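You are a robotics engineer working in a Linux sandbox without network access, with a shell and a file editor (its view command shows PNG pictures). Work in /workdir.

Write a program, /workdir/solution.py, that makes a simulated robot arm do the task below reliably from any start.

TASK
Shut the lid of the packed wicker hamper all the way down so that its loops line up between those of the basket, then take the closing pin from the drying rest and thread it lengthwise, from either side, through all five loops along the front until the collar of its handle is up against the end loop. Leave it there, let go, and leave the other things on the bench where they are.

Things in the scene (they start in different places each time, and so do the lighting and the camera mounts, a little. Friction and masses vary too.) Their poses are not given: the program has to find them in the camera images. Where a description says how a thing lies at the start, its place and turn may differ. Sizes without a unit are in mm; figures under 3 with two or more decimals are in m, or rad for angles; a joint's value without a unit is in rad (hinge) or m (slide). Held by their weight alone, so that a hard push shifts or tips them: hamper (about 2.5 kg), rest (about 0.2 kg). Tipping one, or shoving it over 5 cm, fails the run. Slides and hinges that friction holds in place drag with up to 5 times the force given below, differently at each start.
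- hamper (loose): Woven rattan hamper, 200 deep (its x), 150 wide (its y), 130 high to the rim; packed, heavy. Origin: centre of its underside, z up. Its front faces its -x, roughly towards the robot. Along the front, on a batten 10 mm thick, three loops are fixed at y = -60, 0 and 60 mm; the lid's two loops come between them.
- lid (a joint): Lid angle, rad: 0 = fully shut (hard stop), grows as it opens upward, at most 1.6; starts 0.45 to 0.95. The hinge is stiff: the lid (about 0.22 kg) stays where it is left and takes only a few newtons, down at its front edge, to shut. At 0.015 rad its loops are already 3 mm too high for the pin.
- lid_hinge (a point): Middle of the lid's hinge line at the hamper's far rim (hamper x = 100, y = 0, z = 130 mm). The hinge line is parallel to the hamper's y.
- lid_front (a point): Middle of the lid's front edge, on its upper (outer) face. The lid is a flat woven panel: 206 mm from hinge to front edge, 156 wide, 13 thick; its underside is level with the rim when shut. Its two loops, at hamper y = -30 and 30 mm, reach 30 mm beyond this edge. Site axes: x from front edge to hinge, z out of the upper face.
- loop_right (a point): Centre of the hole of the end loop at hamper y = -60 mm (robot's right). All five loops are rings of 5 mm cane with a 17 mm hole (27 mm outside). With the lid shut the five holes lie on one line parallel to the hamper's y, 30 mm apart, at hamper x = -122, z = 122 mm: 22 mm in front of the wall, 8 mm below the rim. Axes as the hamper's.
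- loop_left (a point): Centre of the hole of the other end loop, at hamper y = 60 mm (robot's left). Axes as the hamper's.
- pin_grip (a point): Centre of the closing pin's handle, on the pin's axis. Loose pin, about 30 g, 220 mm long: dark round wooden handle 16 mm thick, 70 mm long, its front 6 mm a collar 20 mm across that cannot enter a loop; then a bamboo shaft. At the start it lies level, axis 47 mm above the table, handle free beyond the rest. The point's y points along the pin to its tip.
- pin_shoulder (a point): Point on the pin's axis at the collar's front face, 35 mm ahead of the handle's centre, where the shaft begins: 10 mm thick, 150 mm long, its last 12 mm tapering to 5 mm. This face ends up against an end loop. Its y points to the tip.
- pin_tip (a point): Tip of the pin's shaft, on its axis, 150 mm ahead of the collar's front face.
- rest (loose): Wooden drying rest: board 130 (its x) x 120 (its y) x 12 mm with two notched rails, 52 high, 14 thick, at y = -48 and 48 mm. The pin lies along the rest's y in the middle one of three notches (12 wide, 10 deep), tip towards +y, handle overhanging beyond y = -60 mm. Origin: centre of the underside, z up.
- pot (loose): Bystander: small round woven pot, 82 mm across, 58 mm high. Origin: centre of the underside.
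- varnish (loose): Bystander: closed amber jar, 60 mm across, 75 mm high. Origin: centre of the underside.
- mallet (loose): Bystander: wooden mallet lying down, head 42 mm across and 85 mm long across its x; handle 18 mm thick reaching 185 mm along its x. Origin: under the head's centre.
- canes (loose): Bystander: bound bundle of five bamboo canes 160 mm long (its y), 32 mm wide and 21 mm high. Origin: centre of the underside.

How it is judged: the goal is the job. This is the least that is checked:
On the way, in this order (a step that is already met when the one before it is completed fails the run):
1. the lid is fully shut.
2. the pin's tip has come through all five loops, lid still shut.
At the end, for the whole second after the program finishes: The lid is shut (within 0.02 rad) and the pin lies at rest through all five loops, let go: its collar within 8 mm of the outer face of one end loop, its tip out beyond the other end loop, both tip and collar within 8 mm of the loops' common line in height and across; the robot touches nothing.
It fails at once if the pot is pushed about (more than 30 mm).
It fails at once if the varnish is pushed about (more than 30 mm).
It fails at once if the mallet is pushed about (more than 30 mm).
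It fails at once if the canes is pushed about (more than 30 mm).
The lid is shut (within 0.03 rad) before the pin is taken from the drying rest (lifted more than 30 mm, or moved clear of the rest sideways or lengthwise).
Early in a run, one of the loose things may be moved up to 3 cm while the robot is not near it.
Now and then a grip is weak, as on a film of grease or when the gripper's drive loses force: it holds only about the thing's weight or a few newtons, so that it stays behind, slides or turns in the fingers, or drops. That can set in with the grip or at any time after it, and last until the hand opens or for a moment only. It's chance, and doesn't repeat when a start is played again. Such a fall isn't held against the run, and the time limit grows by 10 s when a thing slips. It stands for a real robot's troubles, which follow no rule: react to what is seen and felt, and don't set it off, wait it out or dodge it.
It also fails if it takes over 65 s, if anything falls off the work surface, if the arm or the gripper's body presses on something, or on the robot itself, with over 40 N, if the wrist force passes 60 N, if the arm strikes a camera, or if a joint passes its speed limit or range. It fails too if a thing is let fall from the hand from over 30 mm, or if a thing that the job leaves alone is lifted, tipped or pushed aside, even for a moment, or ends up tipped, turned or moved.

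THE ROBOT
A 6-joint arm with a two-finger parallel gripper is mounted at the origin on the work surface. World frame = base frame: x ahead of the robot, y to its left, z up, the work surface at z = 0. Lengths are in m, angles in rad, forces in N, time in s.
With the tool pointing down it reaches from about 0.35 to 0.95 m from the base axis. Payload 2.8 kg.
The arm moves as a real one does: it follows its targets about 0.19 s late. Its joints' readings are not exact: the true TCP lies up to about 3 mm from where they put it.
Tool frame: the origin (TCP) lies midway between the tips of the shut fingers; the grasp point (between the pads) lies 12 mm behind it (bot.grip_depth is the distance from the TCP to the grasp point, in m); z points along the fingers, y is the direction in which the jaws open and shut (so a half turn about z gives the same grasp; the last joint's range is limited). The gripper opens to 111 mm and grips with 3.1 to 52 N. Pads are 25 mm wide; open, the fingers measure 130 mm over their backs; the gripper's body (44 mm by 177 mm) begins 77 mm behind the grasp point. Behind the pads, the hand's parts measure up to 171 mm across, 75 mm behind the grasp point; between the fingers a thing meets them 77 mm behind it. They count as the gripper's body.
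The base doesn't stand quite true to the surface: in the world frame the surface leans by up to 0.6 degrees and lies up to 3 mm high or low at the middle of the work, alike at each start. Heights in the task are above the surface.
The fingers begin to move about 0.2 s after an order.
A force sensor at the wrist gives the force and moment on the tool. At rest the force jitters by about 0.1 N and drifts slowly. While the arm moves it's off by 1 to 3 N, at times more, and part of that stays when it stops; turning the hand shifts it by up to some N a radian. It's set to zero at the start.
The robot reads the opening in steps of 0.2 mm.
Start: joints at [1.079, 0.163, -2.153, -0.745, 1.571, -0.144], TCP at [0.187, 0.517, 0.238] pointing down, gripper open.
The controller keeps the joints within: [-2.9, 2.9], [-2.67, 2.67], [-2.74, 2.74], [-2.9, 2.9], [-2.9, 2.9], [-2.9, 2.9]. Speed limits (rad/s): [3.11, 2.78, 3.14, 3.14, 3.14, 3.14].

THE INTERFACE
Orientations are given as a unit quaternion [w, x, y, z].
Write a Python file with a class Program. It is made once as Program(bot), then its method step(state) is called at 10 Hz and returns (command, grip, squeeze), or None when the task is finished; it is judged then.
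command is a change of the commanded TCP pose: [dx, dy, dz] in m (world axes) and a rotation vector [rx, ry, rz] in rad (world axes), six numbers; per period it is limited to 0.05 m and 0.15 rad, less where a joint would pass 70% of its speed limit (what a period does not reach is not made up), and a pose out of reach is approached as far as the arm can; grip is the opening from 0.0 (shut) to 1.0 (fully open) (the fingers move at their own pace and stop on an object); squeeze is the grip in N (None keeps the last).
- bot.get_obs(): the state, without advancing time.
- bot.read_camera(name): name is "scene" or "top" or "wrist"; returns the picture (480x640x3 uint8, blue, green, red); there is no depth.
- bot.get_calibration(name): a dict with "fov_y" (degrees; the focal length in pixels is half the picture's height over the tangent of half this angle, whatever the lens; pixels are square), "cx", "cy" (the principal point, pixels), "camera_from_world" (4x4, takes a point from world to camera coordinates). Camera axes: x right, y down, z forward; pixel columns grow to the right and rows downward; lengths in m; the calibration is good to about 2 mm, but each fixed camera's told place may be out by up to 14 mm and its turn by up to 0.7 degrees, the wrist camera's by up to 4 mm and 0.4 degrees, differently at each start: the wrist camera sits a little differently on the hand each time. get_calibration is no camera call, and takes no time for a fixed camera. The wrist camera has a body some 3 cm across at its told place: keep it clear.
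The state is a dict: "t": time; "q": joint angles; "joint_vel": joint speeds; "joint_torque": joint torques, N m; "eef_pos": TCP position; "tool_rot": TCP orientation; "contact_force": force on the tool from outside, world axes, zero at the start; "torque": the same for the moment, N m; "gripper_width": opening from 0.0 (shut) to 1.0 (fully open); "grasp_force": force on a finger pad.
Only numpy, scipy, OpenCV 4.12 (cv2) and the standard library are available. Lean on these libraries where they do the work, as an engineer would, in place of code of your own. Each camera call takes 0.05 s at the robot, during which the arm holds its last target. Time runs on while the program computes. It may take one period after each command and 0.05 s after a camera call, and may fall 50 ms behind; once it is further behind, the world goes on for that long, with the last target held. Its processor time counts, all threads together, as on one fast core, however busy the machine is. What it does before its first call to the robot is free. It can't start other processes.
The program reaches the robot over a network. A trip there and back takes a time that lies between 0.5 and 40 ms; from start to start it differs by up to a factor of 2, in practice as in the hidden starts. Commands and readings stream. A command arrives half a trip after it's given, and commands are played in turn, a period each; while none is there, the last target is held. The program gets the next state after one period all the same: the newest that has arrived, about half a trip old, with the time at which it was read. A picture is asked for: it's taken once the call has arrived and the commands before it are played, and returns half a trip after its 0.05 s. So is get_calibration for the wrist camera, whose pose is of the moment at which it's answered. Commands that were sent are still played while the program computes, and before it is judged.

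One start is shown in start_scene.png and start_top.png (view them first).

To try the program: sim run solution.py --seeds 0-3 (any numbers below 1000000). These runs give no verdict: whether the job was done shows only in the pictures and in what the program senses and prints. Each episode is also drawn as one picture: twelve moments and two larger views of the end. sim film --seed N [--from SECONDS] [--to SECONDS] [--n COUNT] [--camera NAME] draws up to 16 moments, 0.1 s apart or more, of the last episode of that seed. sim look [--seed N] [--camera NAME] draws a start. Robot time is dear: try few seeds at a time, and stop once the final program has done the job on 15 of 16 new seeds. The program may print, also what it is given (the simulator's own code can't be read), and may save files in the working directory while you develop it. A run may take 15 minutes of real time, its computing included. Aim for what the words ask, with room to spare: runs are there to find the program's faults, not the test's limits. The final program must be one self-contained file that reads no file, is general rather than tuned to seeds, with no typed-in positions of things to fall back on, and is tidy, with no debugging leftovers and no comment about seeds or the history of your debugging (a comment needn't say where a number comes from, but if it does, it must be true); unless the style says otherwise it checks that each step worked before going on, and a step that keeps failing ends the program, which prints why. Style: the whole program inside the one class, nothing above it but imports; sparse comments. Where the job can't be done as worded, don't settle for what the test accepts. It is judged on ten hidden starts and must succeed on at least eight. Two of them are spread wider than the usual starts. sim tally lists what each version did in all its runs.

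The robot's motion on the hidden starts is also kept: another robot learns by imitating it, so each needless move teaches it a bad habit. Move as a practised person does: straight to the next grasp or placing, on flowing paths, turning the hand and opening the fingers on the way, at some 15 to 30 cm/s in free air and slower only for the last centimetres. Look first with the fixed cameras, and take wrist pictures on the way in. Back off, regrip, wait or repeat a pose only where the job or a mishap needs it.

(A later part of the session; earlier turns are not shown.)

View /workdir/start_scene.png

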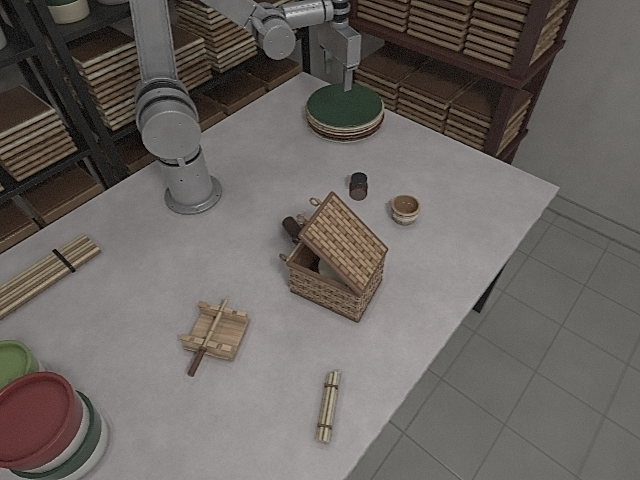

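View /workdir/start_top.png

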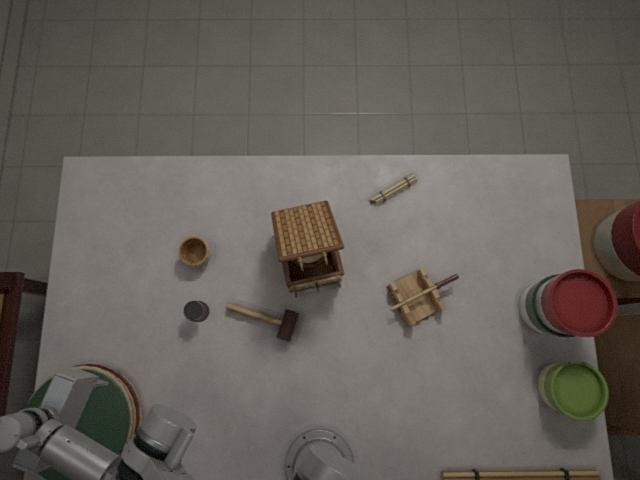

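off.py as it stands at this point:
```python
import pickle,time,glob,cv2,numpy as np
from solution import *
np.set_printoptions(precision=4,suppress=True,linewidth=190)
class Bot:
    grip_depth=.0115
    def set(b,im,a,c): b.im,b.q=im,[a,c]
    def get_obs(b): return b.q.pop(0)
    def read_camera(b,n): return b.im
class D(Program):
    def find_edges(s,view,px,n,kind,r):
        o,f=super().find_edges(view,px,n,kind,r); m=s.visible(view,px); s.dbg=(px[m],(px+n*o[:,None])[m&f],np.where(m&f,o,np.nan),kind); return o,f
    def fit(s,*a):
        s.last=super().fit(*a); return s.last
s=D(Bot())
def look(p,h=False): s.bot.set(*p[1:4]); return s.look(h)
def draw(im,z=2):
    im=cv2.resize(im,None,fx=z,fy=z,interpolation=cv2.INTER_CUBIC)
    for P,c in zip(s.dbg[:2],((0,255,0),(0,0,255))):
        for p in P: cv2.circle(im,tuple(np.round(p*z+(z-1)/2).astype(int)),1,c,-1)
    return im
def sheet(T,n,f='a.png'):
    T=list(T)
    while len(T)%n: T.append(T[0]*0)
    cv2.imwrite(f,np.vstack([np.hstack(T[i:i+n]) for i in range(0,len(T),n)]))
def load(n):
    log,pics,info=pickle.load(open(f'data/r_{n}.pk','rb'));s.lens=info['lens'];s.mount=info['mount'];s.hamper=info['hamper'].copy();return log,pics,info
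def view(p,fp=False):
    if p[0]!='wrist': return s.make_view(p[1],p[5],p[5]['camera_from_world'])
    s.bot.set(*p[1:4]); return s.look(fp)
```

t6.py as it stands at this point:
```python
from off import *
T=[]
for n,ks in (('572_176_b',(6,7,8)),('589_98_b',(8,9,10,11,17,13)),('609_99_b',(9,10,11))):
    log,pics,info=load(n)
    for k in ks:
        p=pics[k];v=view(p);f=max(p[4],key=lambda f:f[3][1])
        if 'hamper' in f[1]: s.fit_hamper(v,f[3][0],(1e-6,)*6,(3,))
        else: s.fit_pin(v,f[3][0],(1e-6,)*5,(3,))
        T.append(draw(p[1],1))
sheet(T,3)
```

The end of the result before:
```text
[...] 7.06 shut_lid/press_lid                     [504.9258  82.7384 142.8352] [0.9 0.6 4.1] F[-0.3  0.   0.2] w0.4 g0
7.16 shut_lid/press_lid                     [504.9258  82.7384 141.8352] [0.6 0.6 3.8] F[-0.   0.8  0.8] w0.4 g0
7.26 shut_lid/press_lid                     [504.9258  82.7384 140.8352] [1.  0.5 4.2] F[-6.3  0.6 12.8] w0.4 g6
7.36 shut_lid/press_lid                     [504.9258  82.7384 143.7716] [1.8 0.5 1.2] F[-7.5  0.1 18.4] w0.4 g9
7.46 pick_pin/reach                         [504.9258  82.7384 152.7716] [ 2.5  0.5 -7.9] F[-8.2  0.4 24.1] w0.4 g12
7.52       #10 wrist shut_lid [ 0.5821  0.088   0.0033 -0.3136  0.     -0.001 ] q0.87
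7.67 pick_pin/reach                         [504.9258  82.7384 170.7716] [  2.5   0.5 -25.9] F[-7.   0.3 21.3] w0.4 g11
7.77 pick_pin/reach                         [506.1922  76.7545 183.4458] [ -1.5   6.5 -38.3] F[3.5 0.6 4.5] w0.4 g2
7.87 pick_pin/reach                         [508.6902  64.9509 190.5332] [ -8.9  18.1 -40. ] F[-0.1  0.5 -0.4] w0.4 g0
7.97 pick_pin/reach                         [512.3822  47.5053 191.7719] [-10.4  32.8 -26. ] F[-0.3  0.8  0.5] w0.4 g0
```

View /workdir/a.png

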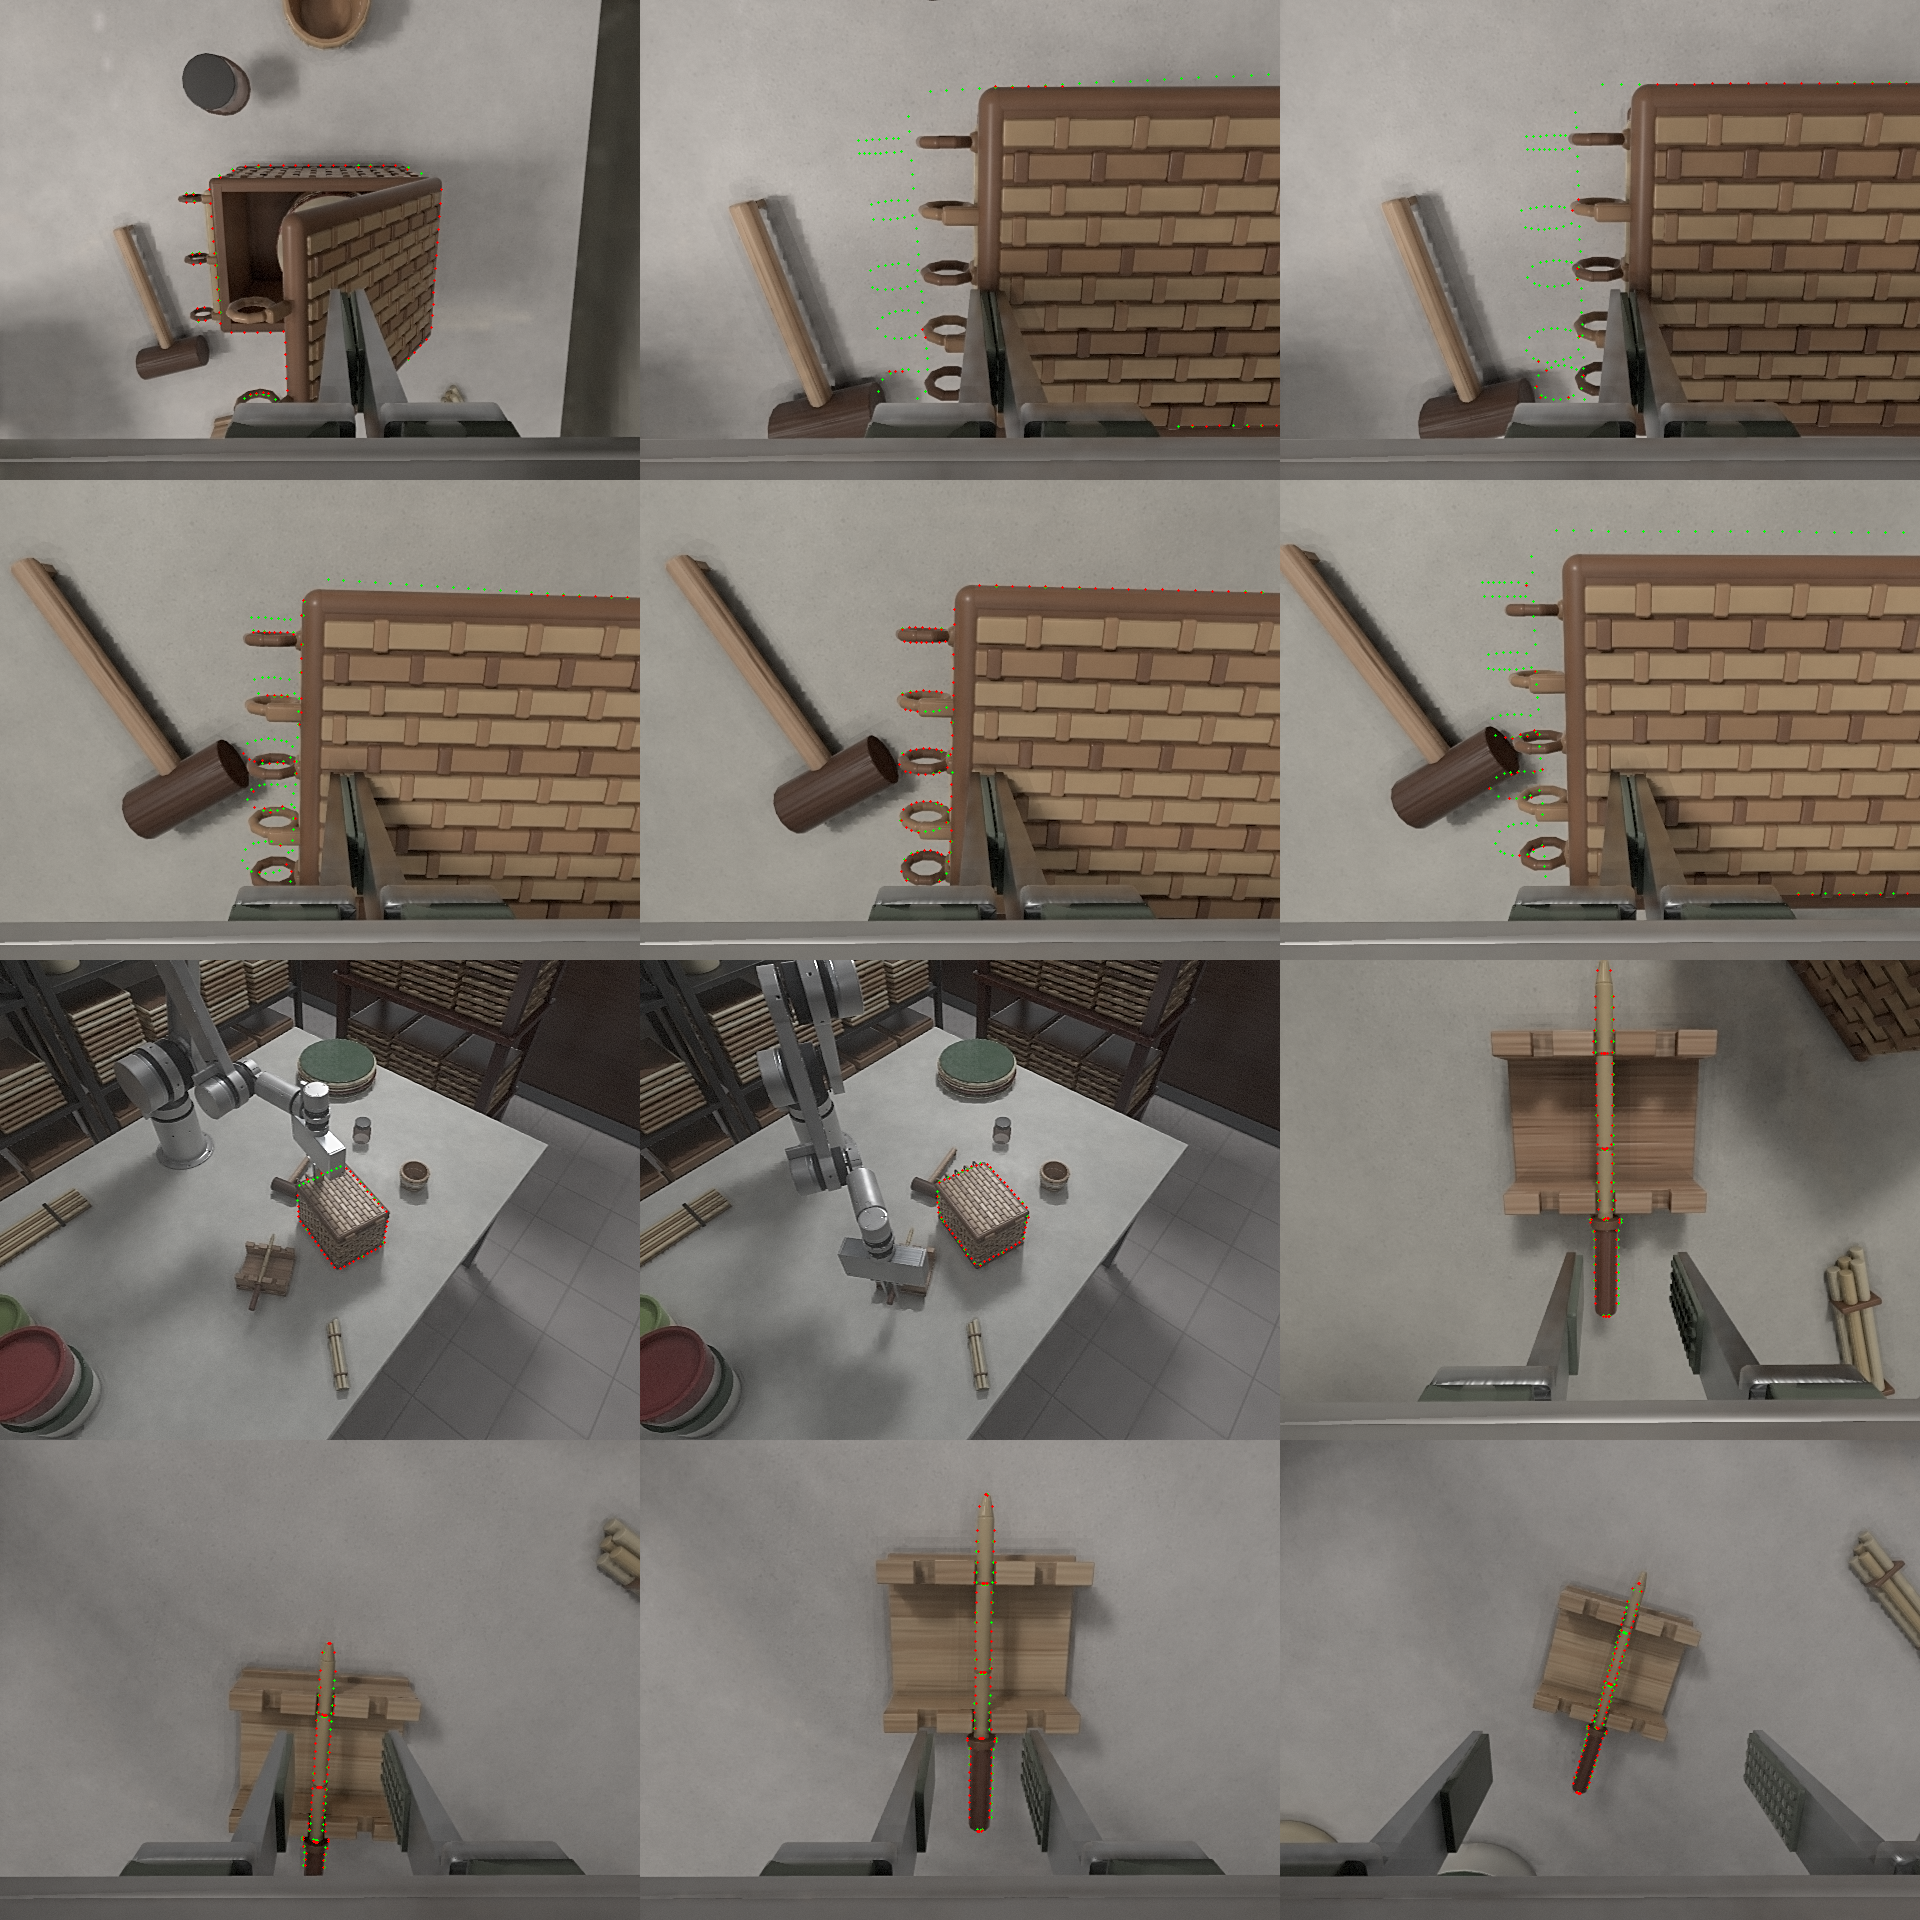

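```bash
cd /workdir; sim film --seed 6 --from 2.9 --to 4.8 --n 16 --camera wrist;  sim film --seed 6 --from 2.9 --to 4.8 --n 16 --camera scene; sim tally
```

```text
picture: /workdir/pics/part_0_6.png
picture: /workdir/pics/part_1_6.png
version 1, grab.py: 8 runs, on seeds 0-7; peak wrist force 0 N, highest fall 0 mm, largest shift of a thing to be left alone 0 mm
version 2, ex.py: 2 runs, on seeds 2-3; peak wrist force 24 N, highest fall 0 mm, largest shift of a thing to be left alone 0 mm
version 3, dev.py: 1 runs, on seeds 3; peak wrist force 20 N, highest fall 0 mm, largest shift of a thing to be left alone 0 mm
version 4, dev.py: 6 runs, on seeds 0-2,4-6; peak wrist force 60 N, highest fall 2 mm, largest shift of a thing to be left alone 0 mm
The program as it stands hasn't run.
```

View /workdir/pics/part_0_6.png

View /workdir/pics/part_1_6.png

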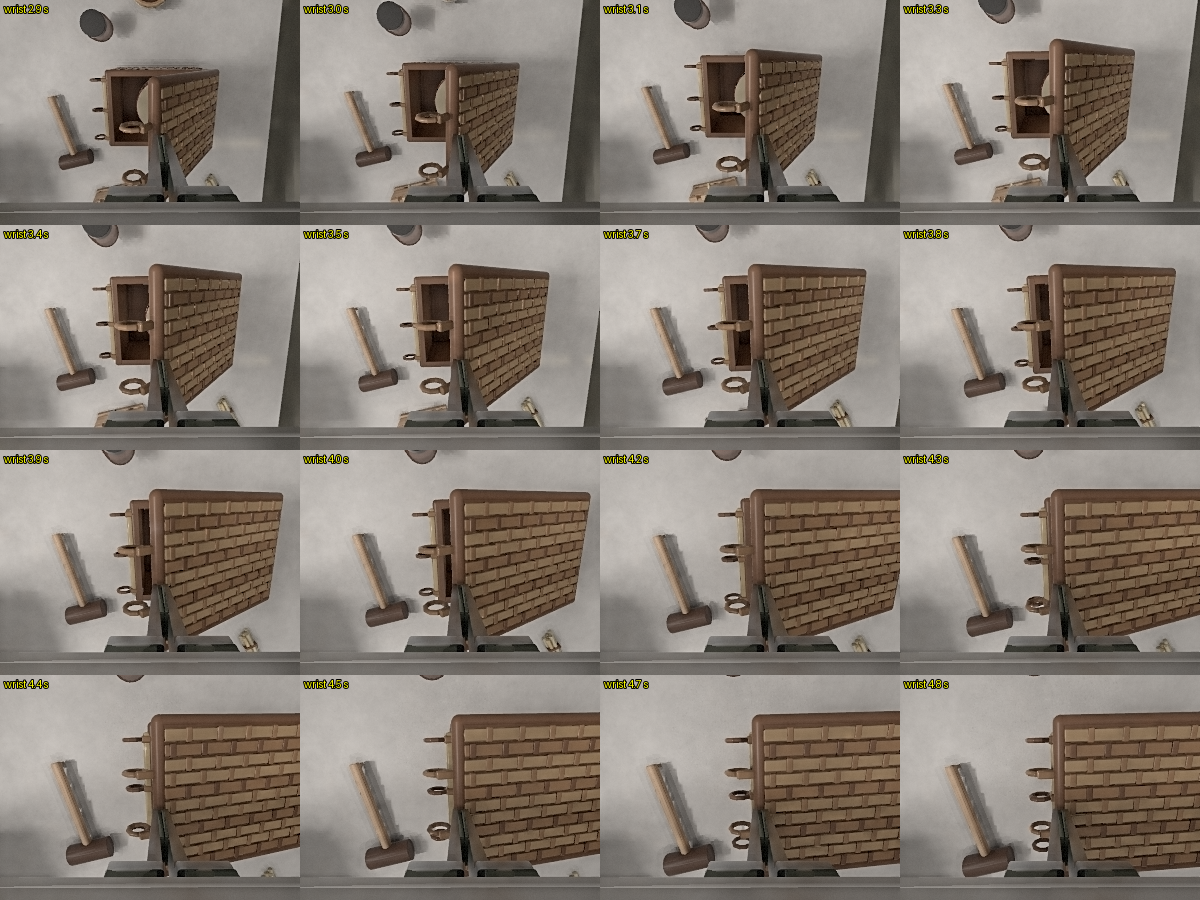

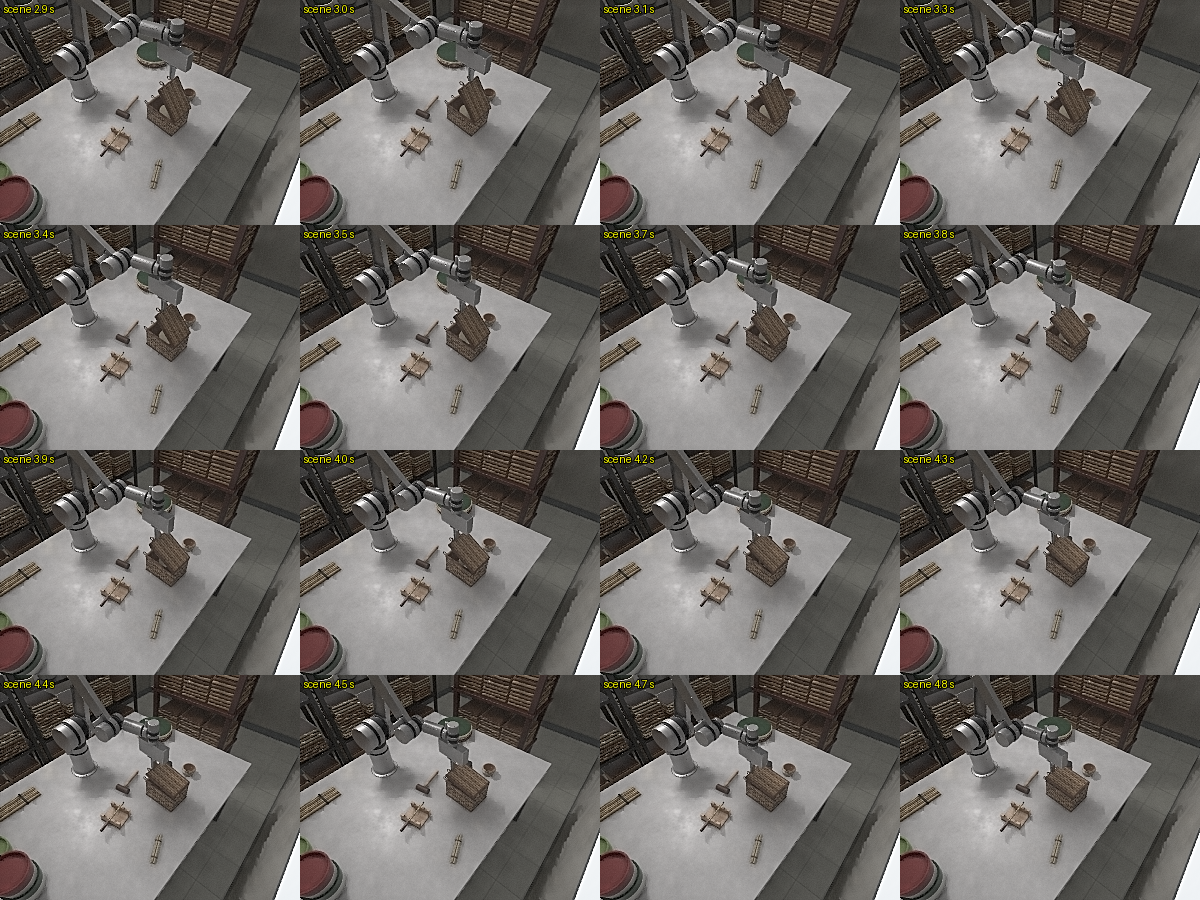

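```bash
cd /workdir; sim film --seed 6 --from 2.9 --to 5.6 --n 4 --camera scene; cat > t6.py <<'E'
from off import *
for n,ks in (('572_176_b',range(7,14)),('589_98_b',(8,9,10))):
    log,pics,info=load(n)
    for k in ks:
        if k>=len(pics): break
        p=pics[k];v=view(p);h=info['hamper']*[1,1,0,1,0,0]
        print(n,k,s.best(s.fit_hamper(v,h+[dx,dy,.003,0,0,0],(.01,.01,.004,.05,.01,.004),(16,8,4,3)) for dx in (0,.01,.02,.03) for dy in (-.01,0,.01)))
log,pics,info=load('572_176_b')
print([f[3] for f in pics[2][4]])
E
python3 t6.py; python3 -c "
import cv2;print(cv2.imread('/workdir/pics/part_2_6.png').shape)"
```

View /workdir/pics/part_2_6.png

```text
picture: /workdir/pics/part_2_6.png
572_176_b 7 (array([ 0.5944,  0.1647,  0.0028, -0.0704, -0.0002, -0.0017]), np.float64(0.8372093023255814))
572_176_b 8 (array([ 0.5947,  0.1647,  0.003 , -0.0713,  0.0001, -0.0017]), np.float64(0.9411764705882353))
572_176_b 9 (array([ 0.5954,  0.165 ,  0.0027, -0.0696, -0.0003, -0.0014]), np.float64(0.8461538461538461))
572_176_b 10 (array([ 0.5958,  0.1647,  0.003 , -0.0715,  0.0015, -0.0019]), np.float64(0.9411764705882353))
572_176_b 11 (array([ 0.5983,  0.1652,  0.0031, -0.0728,  0.0001, -0.0001]), np.float64(0.8921568627450981))
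572_176_b 12 (array([ 0.5974,  0.165 ,  0.0031, -0.0725,  0.0007, -0.0013]), np.float64(0.8681318681318682))
589_98_b 8 (array([ 0.5889,  0.0767,  0.0029, -0.3114, -0.0007, -0.0008]), np.float64(0.8773584905660378))
589_98_b 9 (array([ 0.5889,  0.0767,  0.0028, -0.3112,  0.0001, -0.0011]), np.float64(0.8796296296296297))
589_98_b 10 (array([ 0.5907,  0.0766,  0.0033, -0.3135, -0.0005, -0.0009]), np.float64(0.8699186991869918))
[(array([-0.0013, -0.0023,  0.0025]), np.float64(0.8958333333333334)), (array([ 0.5693,  0.1732,  0.0004, -0.076 ,  0.9415, -0.0003]), np.float64(0.6122448979591837)), (array([ 0.5677,  0.168 ,  0.0004, -0.0735,  1.2024, -0.0002]), np.float64(0.5686274509803921)), (array([ 0.5638,  0.1694,  0.0001,  0.2632,  0.8473, -0.    ]), np.float64(0.26666666666666666)), (array([ 0.5749,  0.1785,  0.0014, -0.0677,  0.9505, -0.0002]), np.float64(0.7333333333333333)), (array([ 0.5749,  0.1785,  0.0014, -0.0676,  0.9506, -0.0002]), np.float64(0.75)), (array([ 0.5749,  0.1784,  0.0014, -0.0677,  0.9518, -0.0002]), np.float64(0.75))]
(900, 1200, 3)
```

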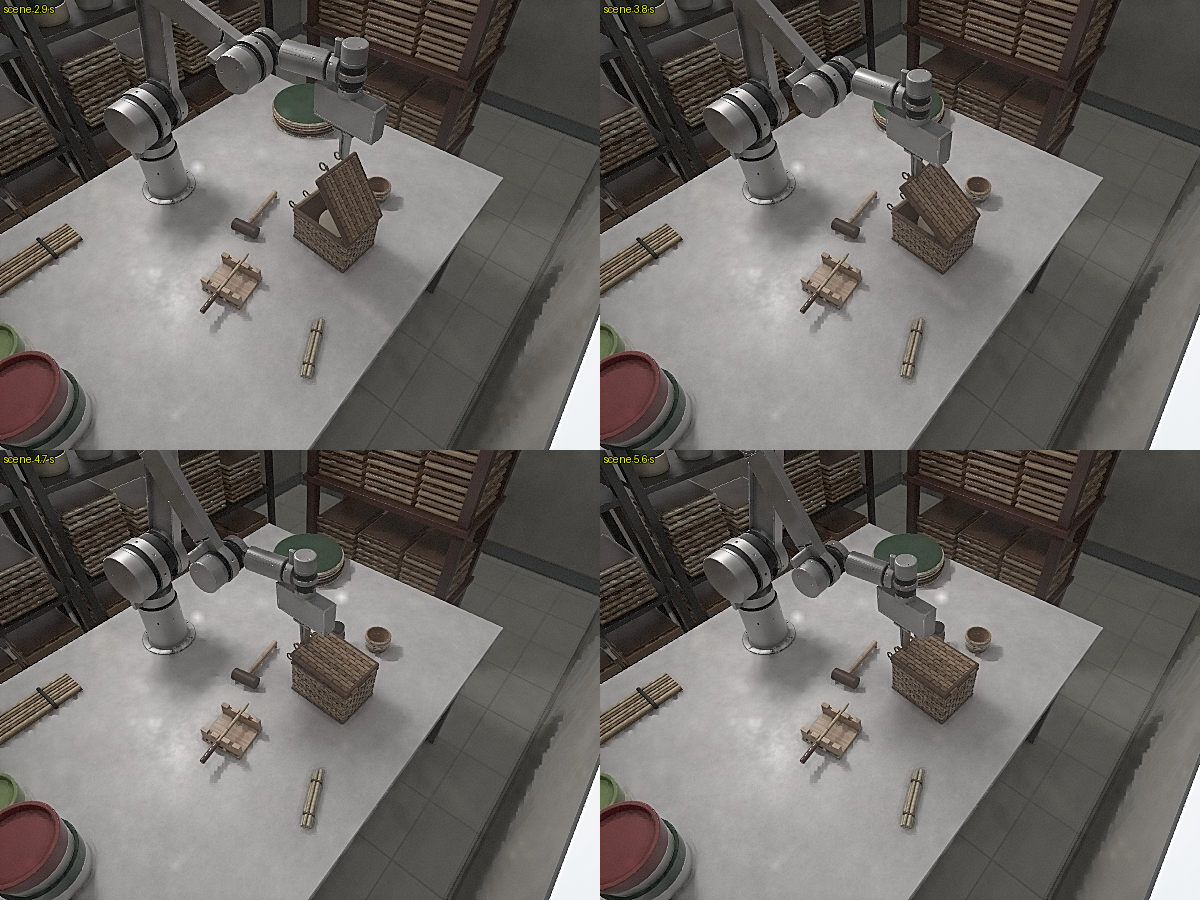

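```bash
cd /workdir; cat > t6.py <<'E'
from off import *
log,pics,info=load('572_176_b')
for k,(u,w) in ((6,(124,227)),(7,(104,202)),(8,(116,200))):
    v=view(pics[k]);r=np.linalg.solve(v['P'][:,:3],[u,w,1]);print(v['eye']+r*(.03-v['eye'][2])/r[2],v['eye'],pics[k][3]['eef_pos'],pics[k][3]['tool_rot'])
for st,c,w,*_ in log[22:56:2]: print(round(st['t'],2),s.difference(c,s.hand_pose(st))[3:],st['q'])
im=cv2.imread('pics/part_2_6.png')
T=[]
for y,x in ((0,0),(0,600),(450,0),(450,600)):
    f=cv2.resize(im[y:y+450,x:x+600],(640,480));T.append(cv2.resize(f[140:310,280:440],None,fx=3,fy=3))
    v=s.make_view(f,pics[1][5],pics[1][5]['camera_from_world'])
    print(s.best(s.fit_hamper(v,[.575+dx,.175,0.001,-.07,l,0],(.02,.02,.0005,.1,.1,.001),(6,4,3)) for l in (0,.5,.65,.95) for dx in (0,.02)))
sheet(T,4)
E
python3 t6.py
```

View /workdir/a.png

```text
[0.3361 0.1986 0.03  ] [0.5848 0.2973 0.5048] [0.5887 0.2096 0.3391] [-0.      0.7354  0.6776  0.    ]
[0.3316 0.2002 0.03  ] [0.4849 0.2395 0.3051] [0.4896 0.1598 0.1447] [0.0005 0.7329 0.6803 0.0021]
[0.3314 0.1994 0.03  ] [0.4823 0.2392 0.3068] [0.4842 0.1589 0.1492] [-0.0038  0.7329  0.6803 -0.0041]
2.59 [ 0.001  -0.0036 -0.0023] [ 0.2511  0.1869 -1.7387 -0.3585  1.5709 -1.2357]
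2.85 [ 0.0002  0.0033 -0.0061] [ 0.195   0.1869 -1.8034 -0.4162  1.5716 -1.293 ]
3.05 [ 0.0012 -0.0003 -0.0028] [ 0.155   0.1869 -1.8421 -0.4586  1.5719 -1.338 ]
3.25 [ 0.0068  0.0015 -0.0025] [ 0.1284  0.1768 -1.9166 -0.522   1.5778 -1.3648]
3.45 [ 0.0072 -0.0007 -0.0016] [ 0.128   0.1533 -1.9929 -0.5771  1.5778 -1.3662]
3.65 [ 0.0071 -0.0006 -0.0049] [ 0.1282  0.1404 -2.0665 -0.6376  1.5778 -1.3626]
3.85 [ 0.0068 -0.0018 -0.0061] [ 0.1331  0.1389 -2.1358 -0.7066  1.5773 -1.3564]
4.05 [ 0.0064 -0.0101 -0.0068] [ 0.1379  0.1454 -2.1986 -0.784   1.5758 -1.3509]
4.25 [ 0.0058 -0.0069 -0.0068] [ 0.1424  0.1749 -2.2553 -0.8671  1.5755 -1.3464]
4.45 [ 0.0057 -0.0061 -0.0067] [ 0.146   0.2188 -2.3027 -0.9575  1.5755 -1.343 ]
4.65 [ 0.0054 -0.0039 -0.0068] [ 0.1479  0.2665 -2.3341 -1.0345  1.5755 -1.341 ]
4.85 [ 0.0027 -0.0033 -0.0046] [ 0.1532  0.297  -2.3472 -1.077   1.5729 -1.338 ]
5.05 [ 0.0025 -0.0023 -0.0008] [ 0.1581  0.3091 -2.3516 -1.0925  1.5729 -1.3367]
5.25 [ 0.0018 -0.0019  0.0002] [ 0.1596  0.3158 -2.3537 -1.1009  1.5723 -1.3364]
5.45 [ 0.0016 -0.0009  0.0002] [ 0.1598  0.3227 -2.3555 -1.1085  1.5722 -1.3361]
5.65 [ 0.0016 -0.0009  0.0001] [ 0.1598  0.3289 -2.3572 -1.1165  1.5722 -1.336 ]
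5.9 [ 0.0022 -0.0036  0.0006] [ 0.1604  0.3313 -2.3576 -1.1221  1.5724 -1.3359]
(array([ 0.5909,  0.168 ,  0.001 , -0.0697,  0.9448, -0.0001]), np.float64(0.7796610169491526))
(array([ 0.5908,  0.1605,  0.001 , -0.0265,  0.6009, -0.    ]), np.float64(0.8275862068965517))
(array([ 0.5907,  0.1604,  0.001 , -0.0325,  0.1203, -0.    ]), np.float64(0.7924528301886793))
(array([ 0.5902,  0.1614,  0.001 , -0.0509,  0.0478,  0.    ]), np.float64(0.8461538461538461))
```

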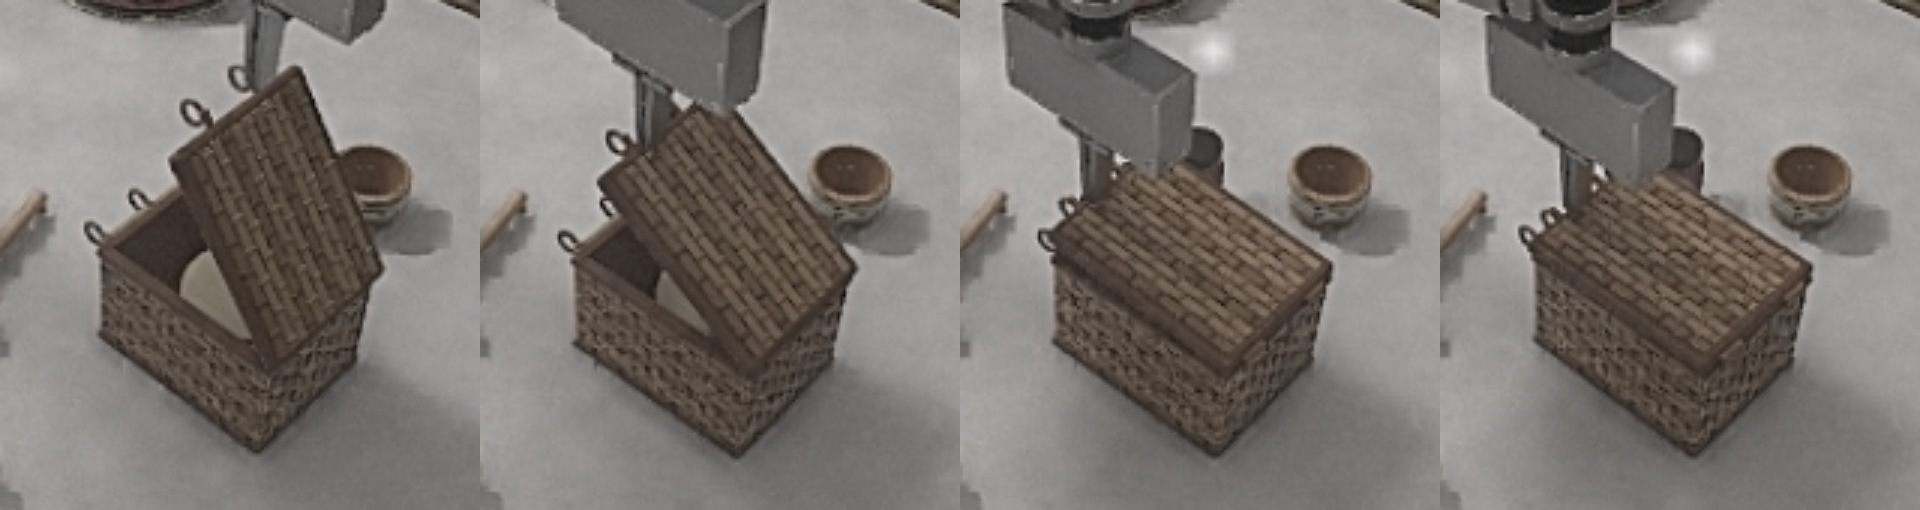

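```bash
cd /workdir; sim film --seed 6 --from 2.3 --to 3.1 --n 9 --camera top;  sim film --seed 5 --from 1.5 --to 4.5 --n 16 --camera wrist; sim film --seed 0 --from 2.8 --to 4.3 --n 16 --camera wrist
```

View /workdir/pics/part_3_6.png

View /workdir/pics/part_4_5.png

View /workdir/pics/part_5_0.png

```text
picture: /workdir/pics/part_3_6.png
picture: /workdir/pics/part_4_5.png
picture: /workdir/pics/part_5_0.png
```

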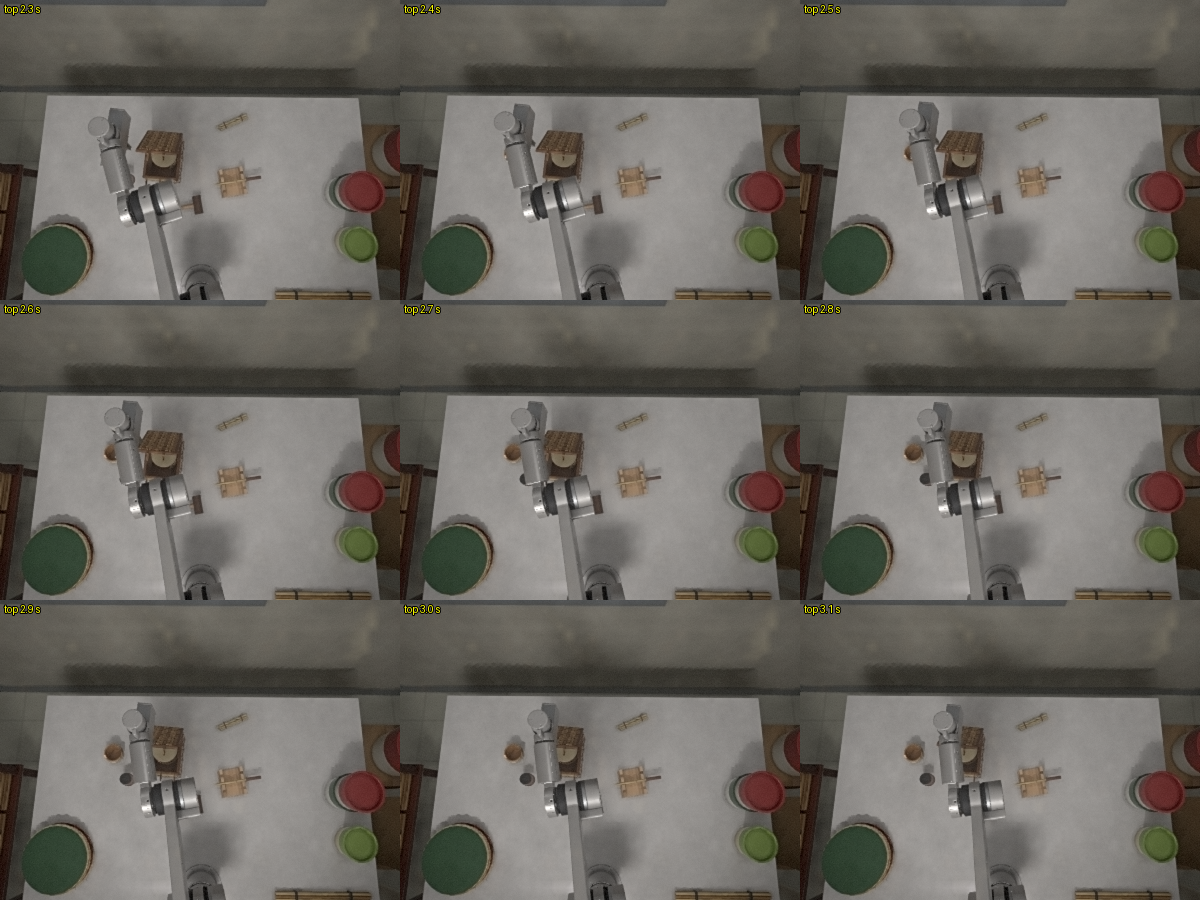

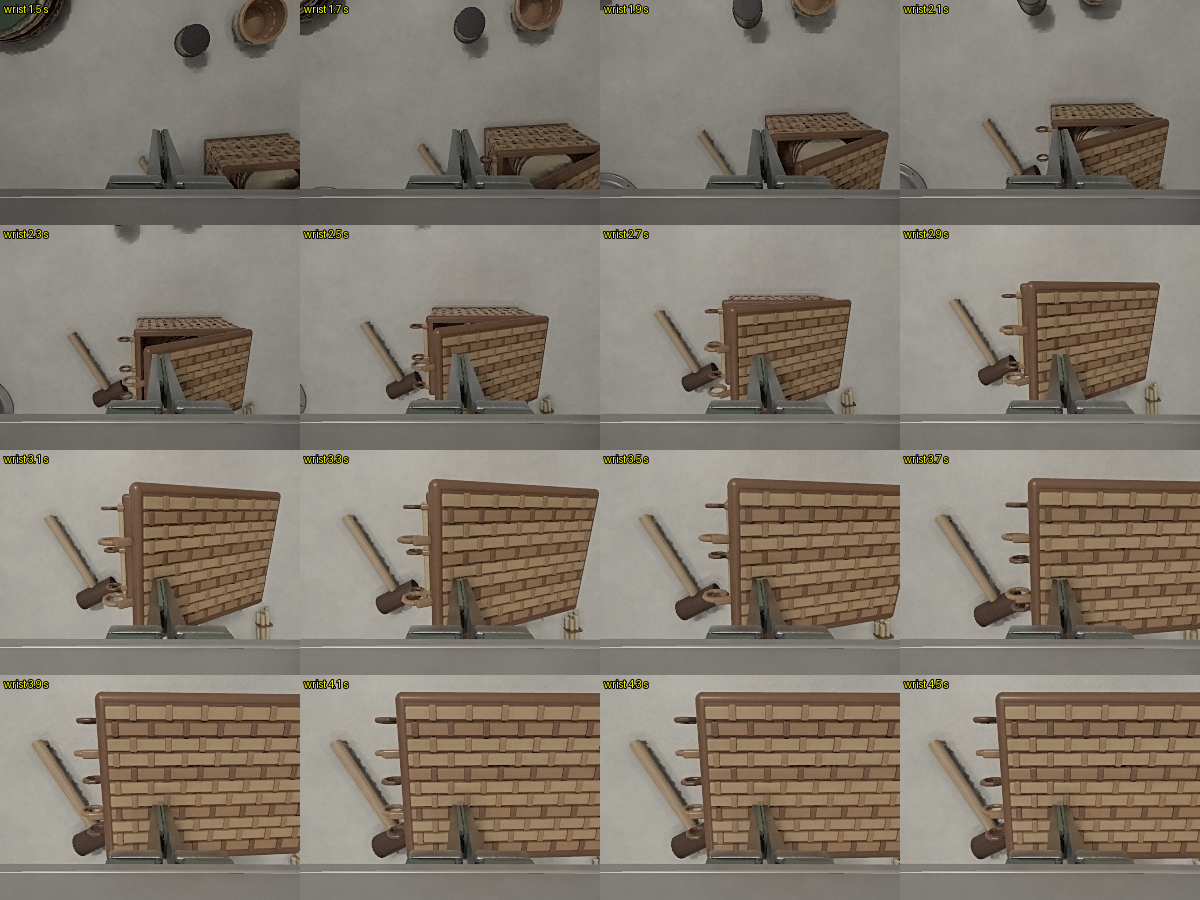

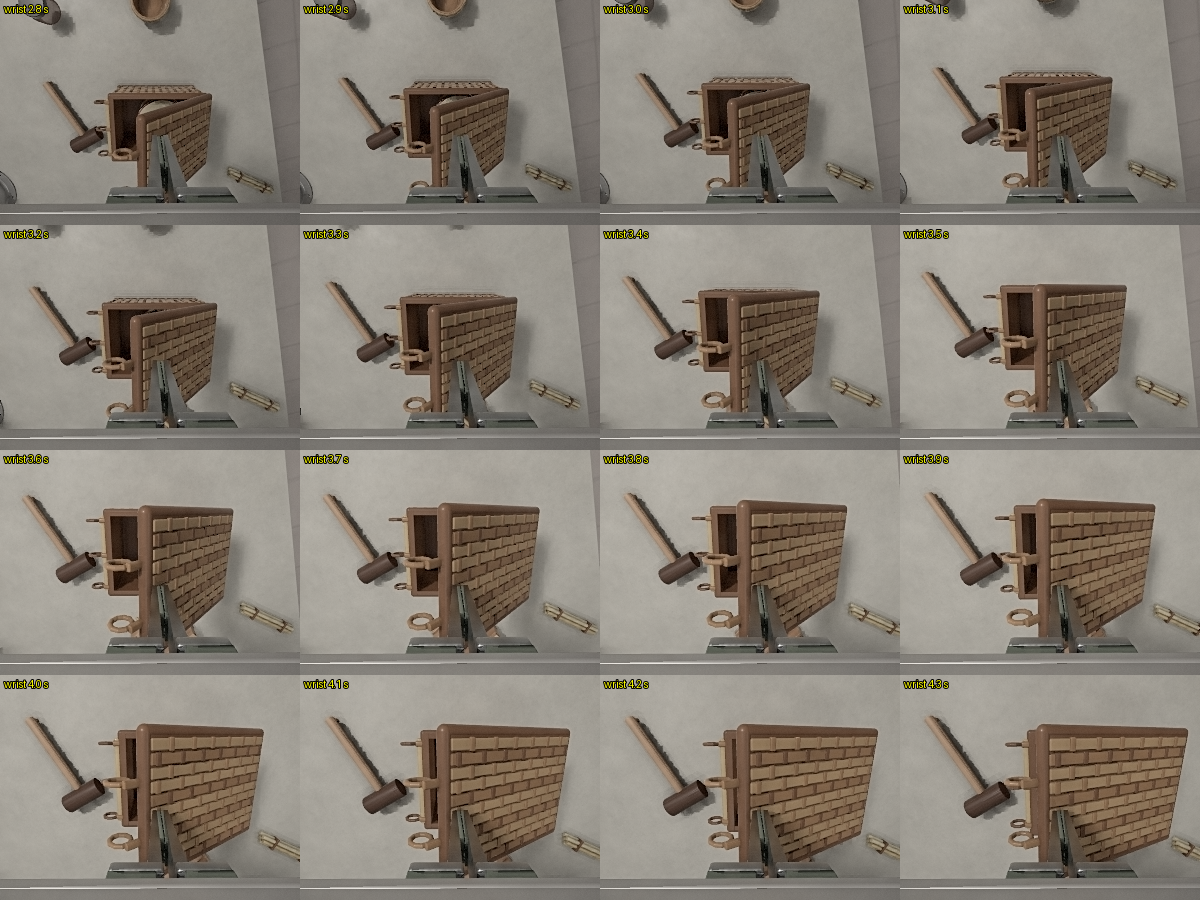

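```bash
cd /workdir; cat > t7.py <<'E'
from off import *
R={}
for f in sorted(glob.glob('data/r_*')):
    n=f[7:-3];log,pics,info=load(n)
    for k,p in enumerate(pics):
        fs=[f for f in p[4] if f[0] in('track_pin','grip','check_grip')]
        if not fs: continue
        f=max(fs,key=lambda f:f[3][1]);x=f[3][0].copy()
        if f[3][1]<.5 or abs(x[4])>.03 or p[3]['t']>12.5 and n[:3]!='589': continue
        v=view(p,True);hand=f[0]!='track_pin'
        if hand: v=s.in_hand(v)
        x[4]=.003
        x,q=s.fit_pin(v,x,(.005,.005,.005,.02,1e-4),(5,4,4))
        _,pts,out,kind=s.pin_outline(v,s.pin_frames(x));o=s.dbg[2];c=out[:,0]!=0
        import warnings;warnings.simplefilter('ignore')
        m=lambda sel:np.nanmedian(o[sel])
        row=[m(c&(abs(pts[:,0]-a)<.002)) for a in(-.0345,.035,.08,.135,.185)]+[m(~c&(pts[:,0]>a)&(pts[:,0]<b)&(out[:,1]*sg>0)) for a,b in((-1,.028),(.038,.175)) for sg in(1,-1)]
        print(n,k,f[0][:5],np.round(row,1),round(q,2),x[2].round(4));R.setdefault(hand,[]).append(row)
for h in R: print(h,np.nanmedian(R[h],0))
E
python3 t7.py
```

```text
580_129_a 9 track [ 0.4 -0.1  0.5  0.2 -2.  -0.8 -0.5 -0.   0. ] 0.81 0.052
580_129_a 10 track [ 0.3  0.   0.6 -0.2  nan -0.6 -0.8 -0.2 -0.2] 0.9 0.0517
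580_129_a 11 grip [ 0.  -0.   0.1  nan  nan -1.2 -0.4 -0.3 -0.2] 0.88 0.0104
580_129_a 13 check [ 0.1  0.1  0.   nan  nan -1.4 -0.5 -0.4 -0.2] 0.85 0.0105
580_129_a 14 check [ 0.2  0.2  0.   nan  nan -1.4 -0.7 -0.4 -0.3] 0.87 0.0104
580_129_a 15 check [ 0.2  0.1  0.   nan  nan -1.3 -0.6 -0.3 -0.2] 0.87 0.0104
580_129_a 16 check [ 0.2  0.1  0.   nan  nan -1.3 -0.7 -0.1 -0.1] 0.83 0.0105
580_129_a 17 check [ 0.2  0.1  0.1  nan  nan -1.4 -0.4 -0.3 -0.4] 0.85 0.0104
580_129_a 18 check [ 0.2  0.2  0.   nan  nan -1.3 -0.7 -0.3 -0.3] 0.88 0.0104
580_129_a 19 check [ 0.3  0.1  0.   nan  nan -1.5 -0.3 -0.5 -0.3] 0.9 0.0103
589_98_b 12 track [ nan -0.9  0.2  1.6 -0.1 -1.1 -0.3 -0.7 -0.4] 0.61 0.0466
589_98_b 13 track [ 0.5  0.1  0.3 -0.1  nan -0.4 -1.6 -0.2 -0.6] 0.69 0.0514
589_98_b 14 track [ 0.5  0.1  0.4 -0.1  nan -1.1 -0.9 -0.3 -0.3] 0.64 0.0512
589_98_b 15 grip [ 0.   0.   0.   nan  nan -3.2  0.1 -0.4 -0.3] 0.85 0.0108
589_98_b 16 check [ 0.2  0.2  0.   nan  nan -2.8 -0.1 -0.9 -0.6] 0.69 0.0108
589_98_b 18 check [ 0.1  0.2  0.   nan  nan -2.6 -0.  -1.3 -1. ] 0.65 0.0109
589_98_b 19 check [ 0.2  0.3 -0.   nan  nan -2.7 -0.1 -0.6 -0.4] 0.77 0.0108
589_98_b 20 check [ 0.1  0.1  0.   nan  nan -2.  -0.3 -0.2 -0.2] 0.88 0.0109
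589_98_b 21 check [ 0.1  0.   0.   nan  nan -2.  -0.3 -0.2 -0.1] 0.92 0.0109
589_98_b 22 check [ 0.  -0.   0.1  nan  nan -1.9 -0.3 -0.2 -0.2] 0.92 0.0109
589_98_b 23 check [-0.1 -0.2  0.1  nan  nan -1.9 -0.2 -0.3 -0.3] 0.76 0.0109
589_98_b 24 check [-0.1 -0.3  0.1  nan  nan -1.8 -0.4 -0.2  0. ] 0.86 0.0109
589_98_b 25 check [-0.1 -0.2  0.1  nan  nan -0.9 -0.2 -0.4 -0.1] 0.81 0.011
589_98_b 28 check [-0.  -0.2  0.1  nan  nan  0.1 -0.1 -0.3 -0.3] 0.85 0.0109
589_98_b 29 check [ 0.  -0.2  0.1  nan  nan -1.6 -0.6 -0.1 -0.1] 0.85 0.0109
589_98_b 30 check [ 0.  -0.1  0.1  nan  nan -1.8 -0.2 -0.2 -0.5] 0.78 0.0109
589_98_b 31 check [ 0.  -0.   0.   nan  nan -1.8 -0.2 -0.2 -0.1] 0.85 0.0109
589_98_b 32 check [ 0.1 -0.   0.1  nan  nan -2.  -0.3 -0.2 -0.1] 0.92 0.0109
589_98_b 33 check [ 0.1  0.  -0.   nan  nan -2.  -0.3 -0.2 -0.1] 0.92 0.0109
589_98_b 34 check [ 0.  -0.   0.1  nan  nan -1.9 -0.3 -0.2 -0.1] 0.92 0.0109
589_98_b 35 check [ 0.1 -0.   0.1  nan  nan -1.9 -0.3 -0.2 -0.1] 0.92 0.0109
589_98_b 36 check [ 0.1  0.   0.   nan  nan -1.9 -0.3 -0.3 -0.2] 0.9 0.0109
589_98_b 37 check [-0.1 -0.1  0.1  nan  nan -2.  -0.1 -0.1 -0.2] 0.88 0.0109
589_98_b 38 check [-0.  -0.1  0.1  nan  nan -1.9 -0.2 -0.  -0.1] 0.83 0.0109
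593_24_b 10 track [ nan -0.7  nan  0.3 -0.4  nan -0.6  0.   0.4] 0.55 0.0448
593_24_b 11 track [ 0.8 -0.   1.1  1.2 -0.3 -1.1 -0.6 -0.1 -0.9] 0.6 0.0501
593_24_b 12 track [ 0.2 -0.1  0.5 -0.1  nan -1.4 -0.4 -0.3 -1.1] 0.66 0.0519
593_24_b 13 grip [-0.2 -0.3  0.3  nan  nan -3.1 -0.2 -0.2 -0.1] 0.88 0.0105
593_24_b 14 check [-0.1 -0.2  0.1  nan  nan -3.  -0.3 -0.2 -0.2] 0.87 0.0105
593_24_b 16 check [ 0.  -0.3  0.1  nan  nan -2.7 -0.2 -0.5 -0.2] 0.71 0.0106
593_24_b 17 check [-0.  -0.3  0.2  nan  nan -1.4 -0.2 -0.2 -0.2] 0.85 0.0106
593_24_b 18 check [ 0.  -0.3  0.3  nan  nan -2.9 -0.9 -0.6 -0.4] 0.83 0.0106
593_24_b 19 check [ 0.1 -0.4  0.2  nan  nan -2.5 -0.5 -0.4 -0.2] 0.79 0.0106
593_24_b 20 check [ 0.  -0.3  0.3  nan  nan -2.3 -0.3 -0.4 -0.3] 0.85 0.0106
607_116_b 10 track [ nan -0.8  0.2  0.6 -0.2 -0.3 -0.2 -0.4 -0.4] 0.67 0.0492
607_116_b 11 track [ 2.1 -0.2  0.9  1.7 -0.3 -0.6 -0.4  0.   0. ] 0.66 0.0488
607_116_b 12 grip [ 0.1  0.2 -0.   nan  nan -2.5 -0.7 -0.3 -0.4] 0.78 0.014
607_116_b 13 check [ 0.3  0.3 -0.   nan  nan -2.2 -0.6 -0.1 -0.2] 0.71 0.0141
609_99_b 9 track [ nan -1.7  0.1  1.5 -0.2 -1.2 -0.5 -0.1  0. ] 0.6 0.0469
609_99_b 10 track [ 1.1 -0.   1.1  1.3 -0.4 -0.3 -1.2 -0.1  0. ] 0.51 0.0502
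609_99_b 13 track [ 0.7 -0.   0.6  0.6 -0.5 -0.5 -1.  -0.  -0. ] 0.72 0.0511
609_99_b 14 track [ 0.7  0.   0.7  0.2 -2.1 -0.3 -1.6 -0.   0. ] 0.65 0.0519
609_99_b 15 track [ 0.5  0.1  0.8 -0.2  nan -0.3 -1.6 -0.  -0.1] 0.69 0.052
609_99_b 16 grip [ 0.1  0.1  0.1  nan  nan -2.7 -0.5 -1.  -0.2] 0.69 0.0104
False [ 0.5013 -0.0448  0.5388  0.3391 -0.3404 -0.5567 -0.6243 -0.0995 -0.1161]
True [ 0.0538 -0.0215  0.0766     nan     nan -1.9156 -0.304  -0.2647 -0.2099]
```

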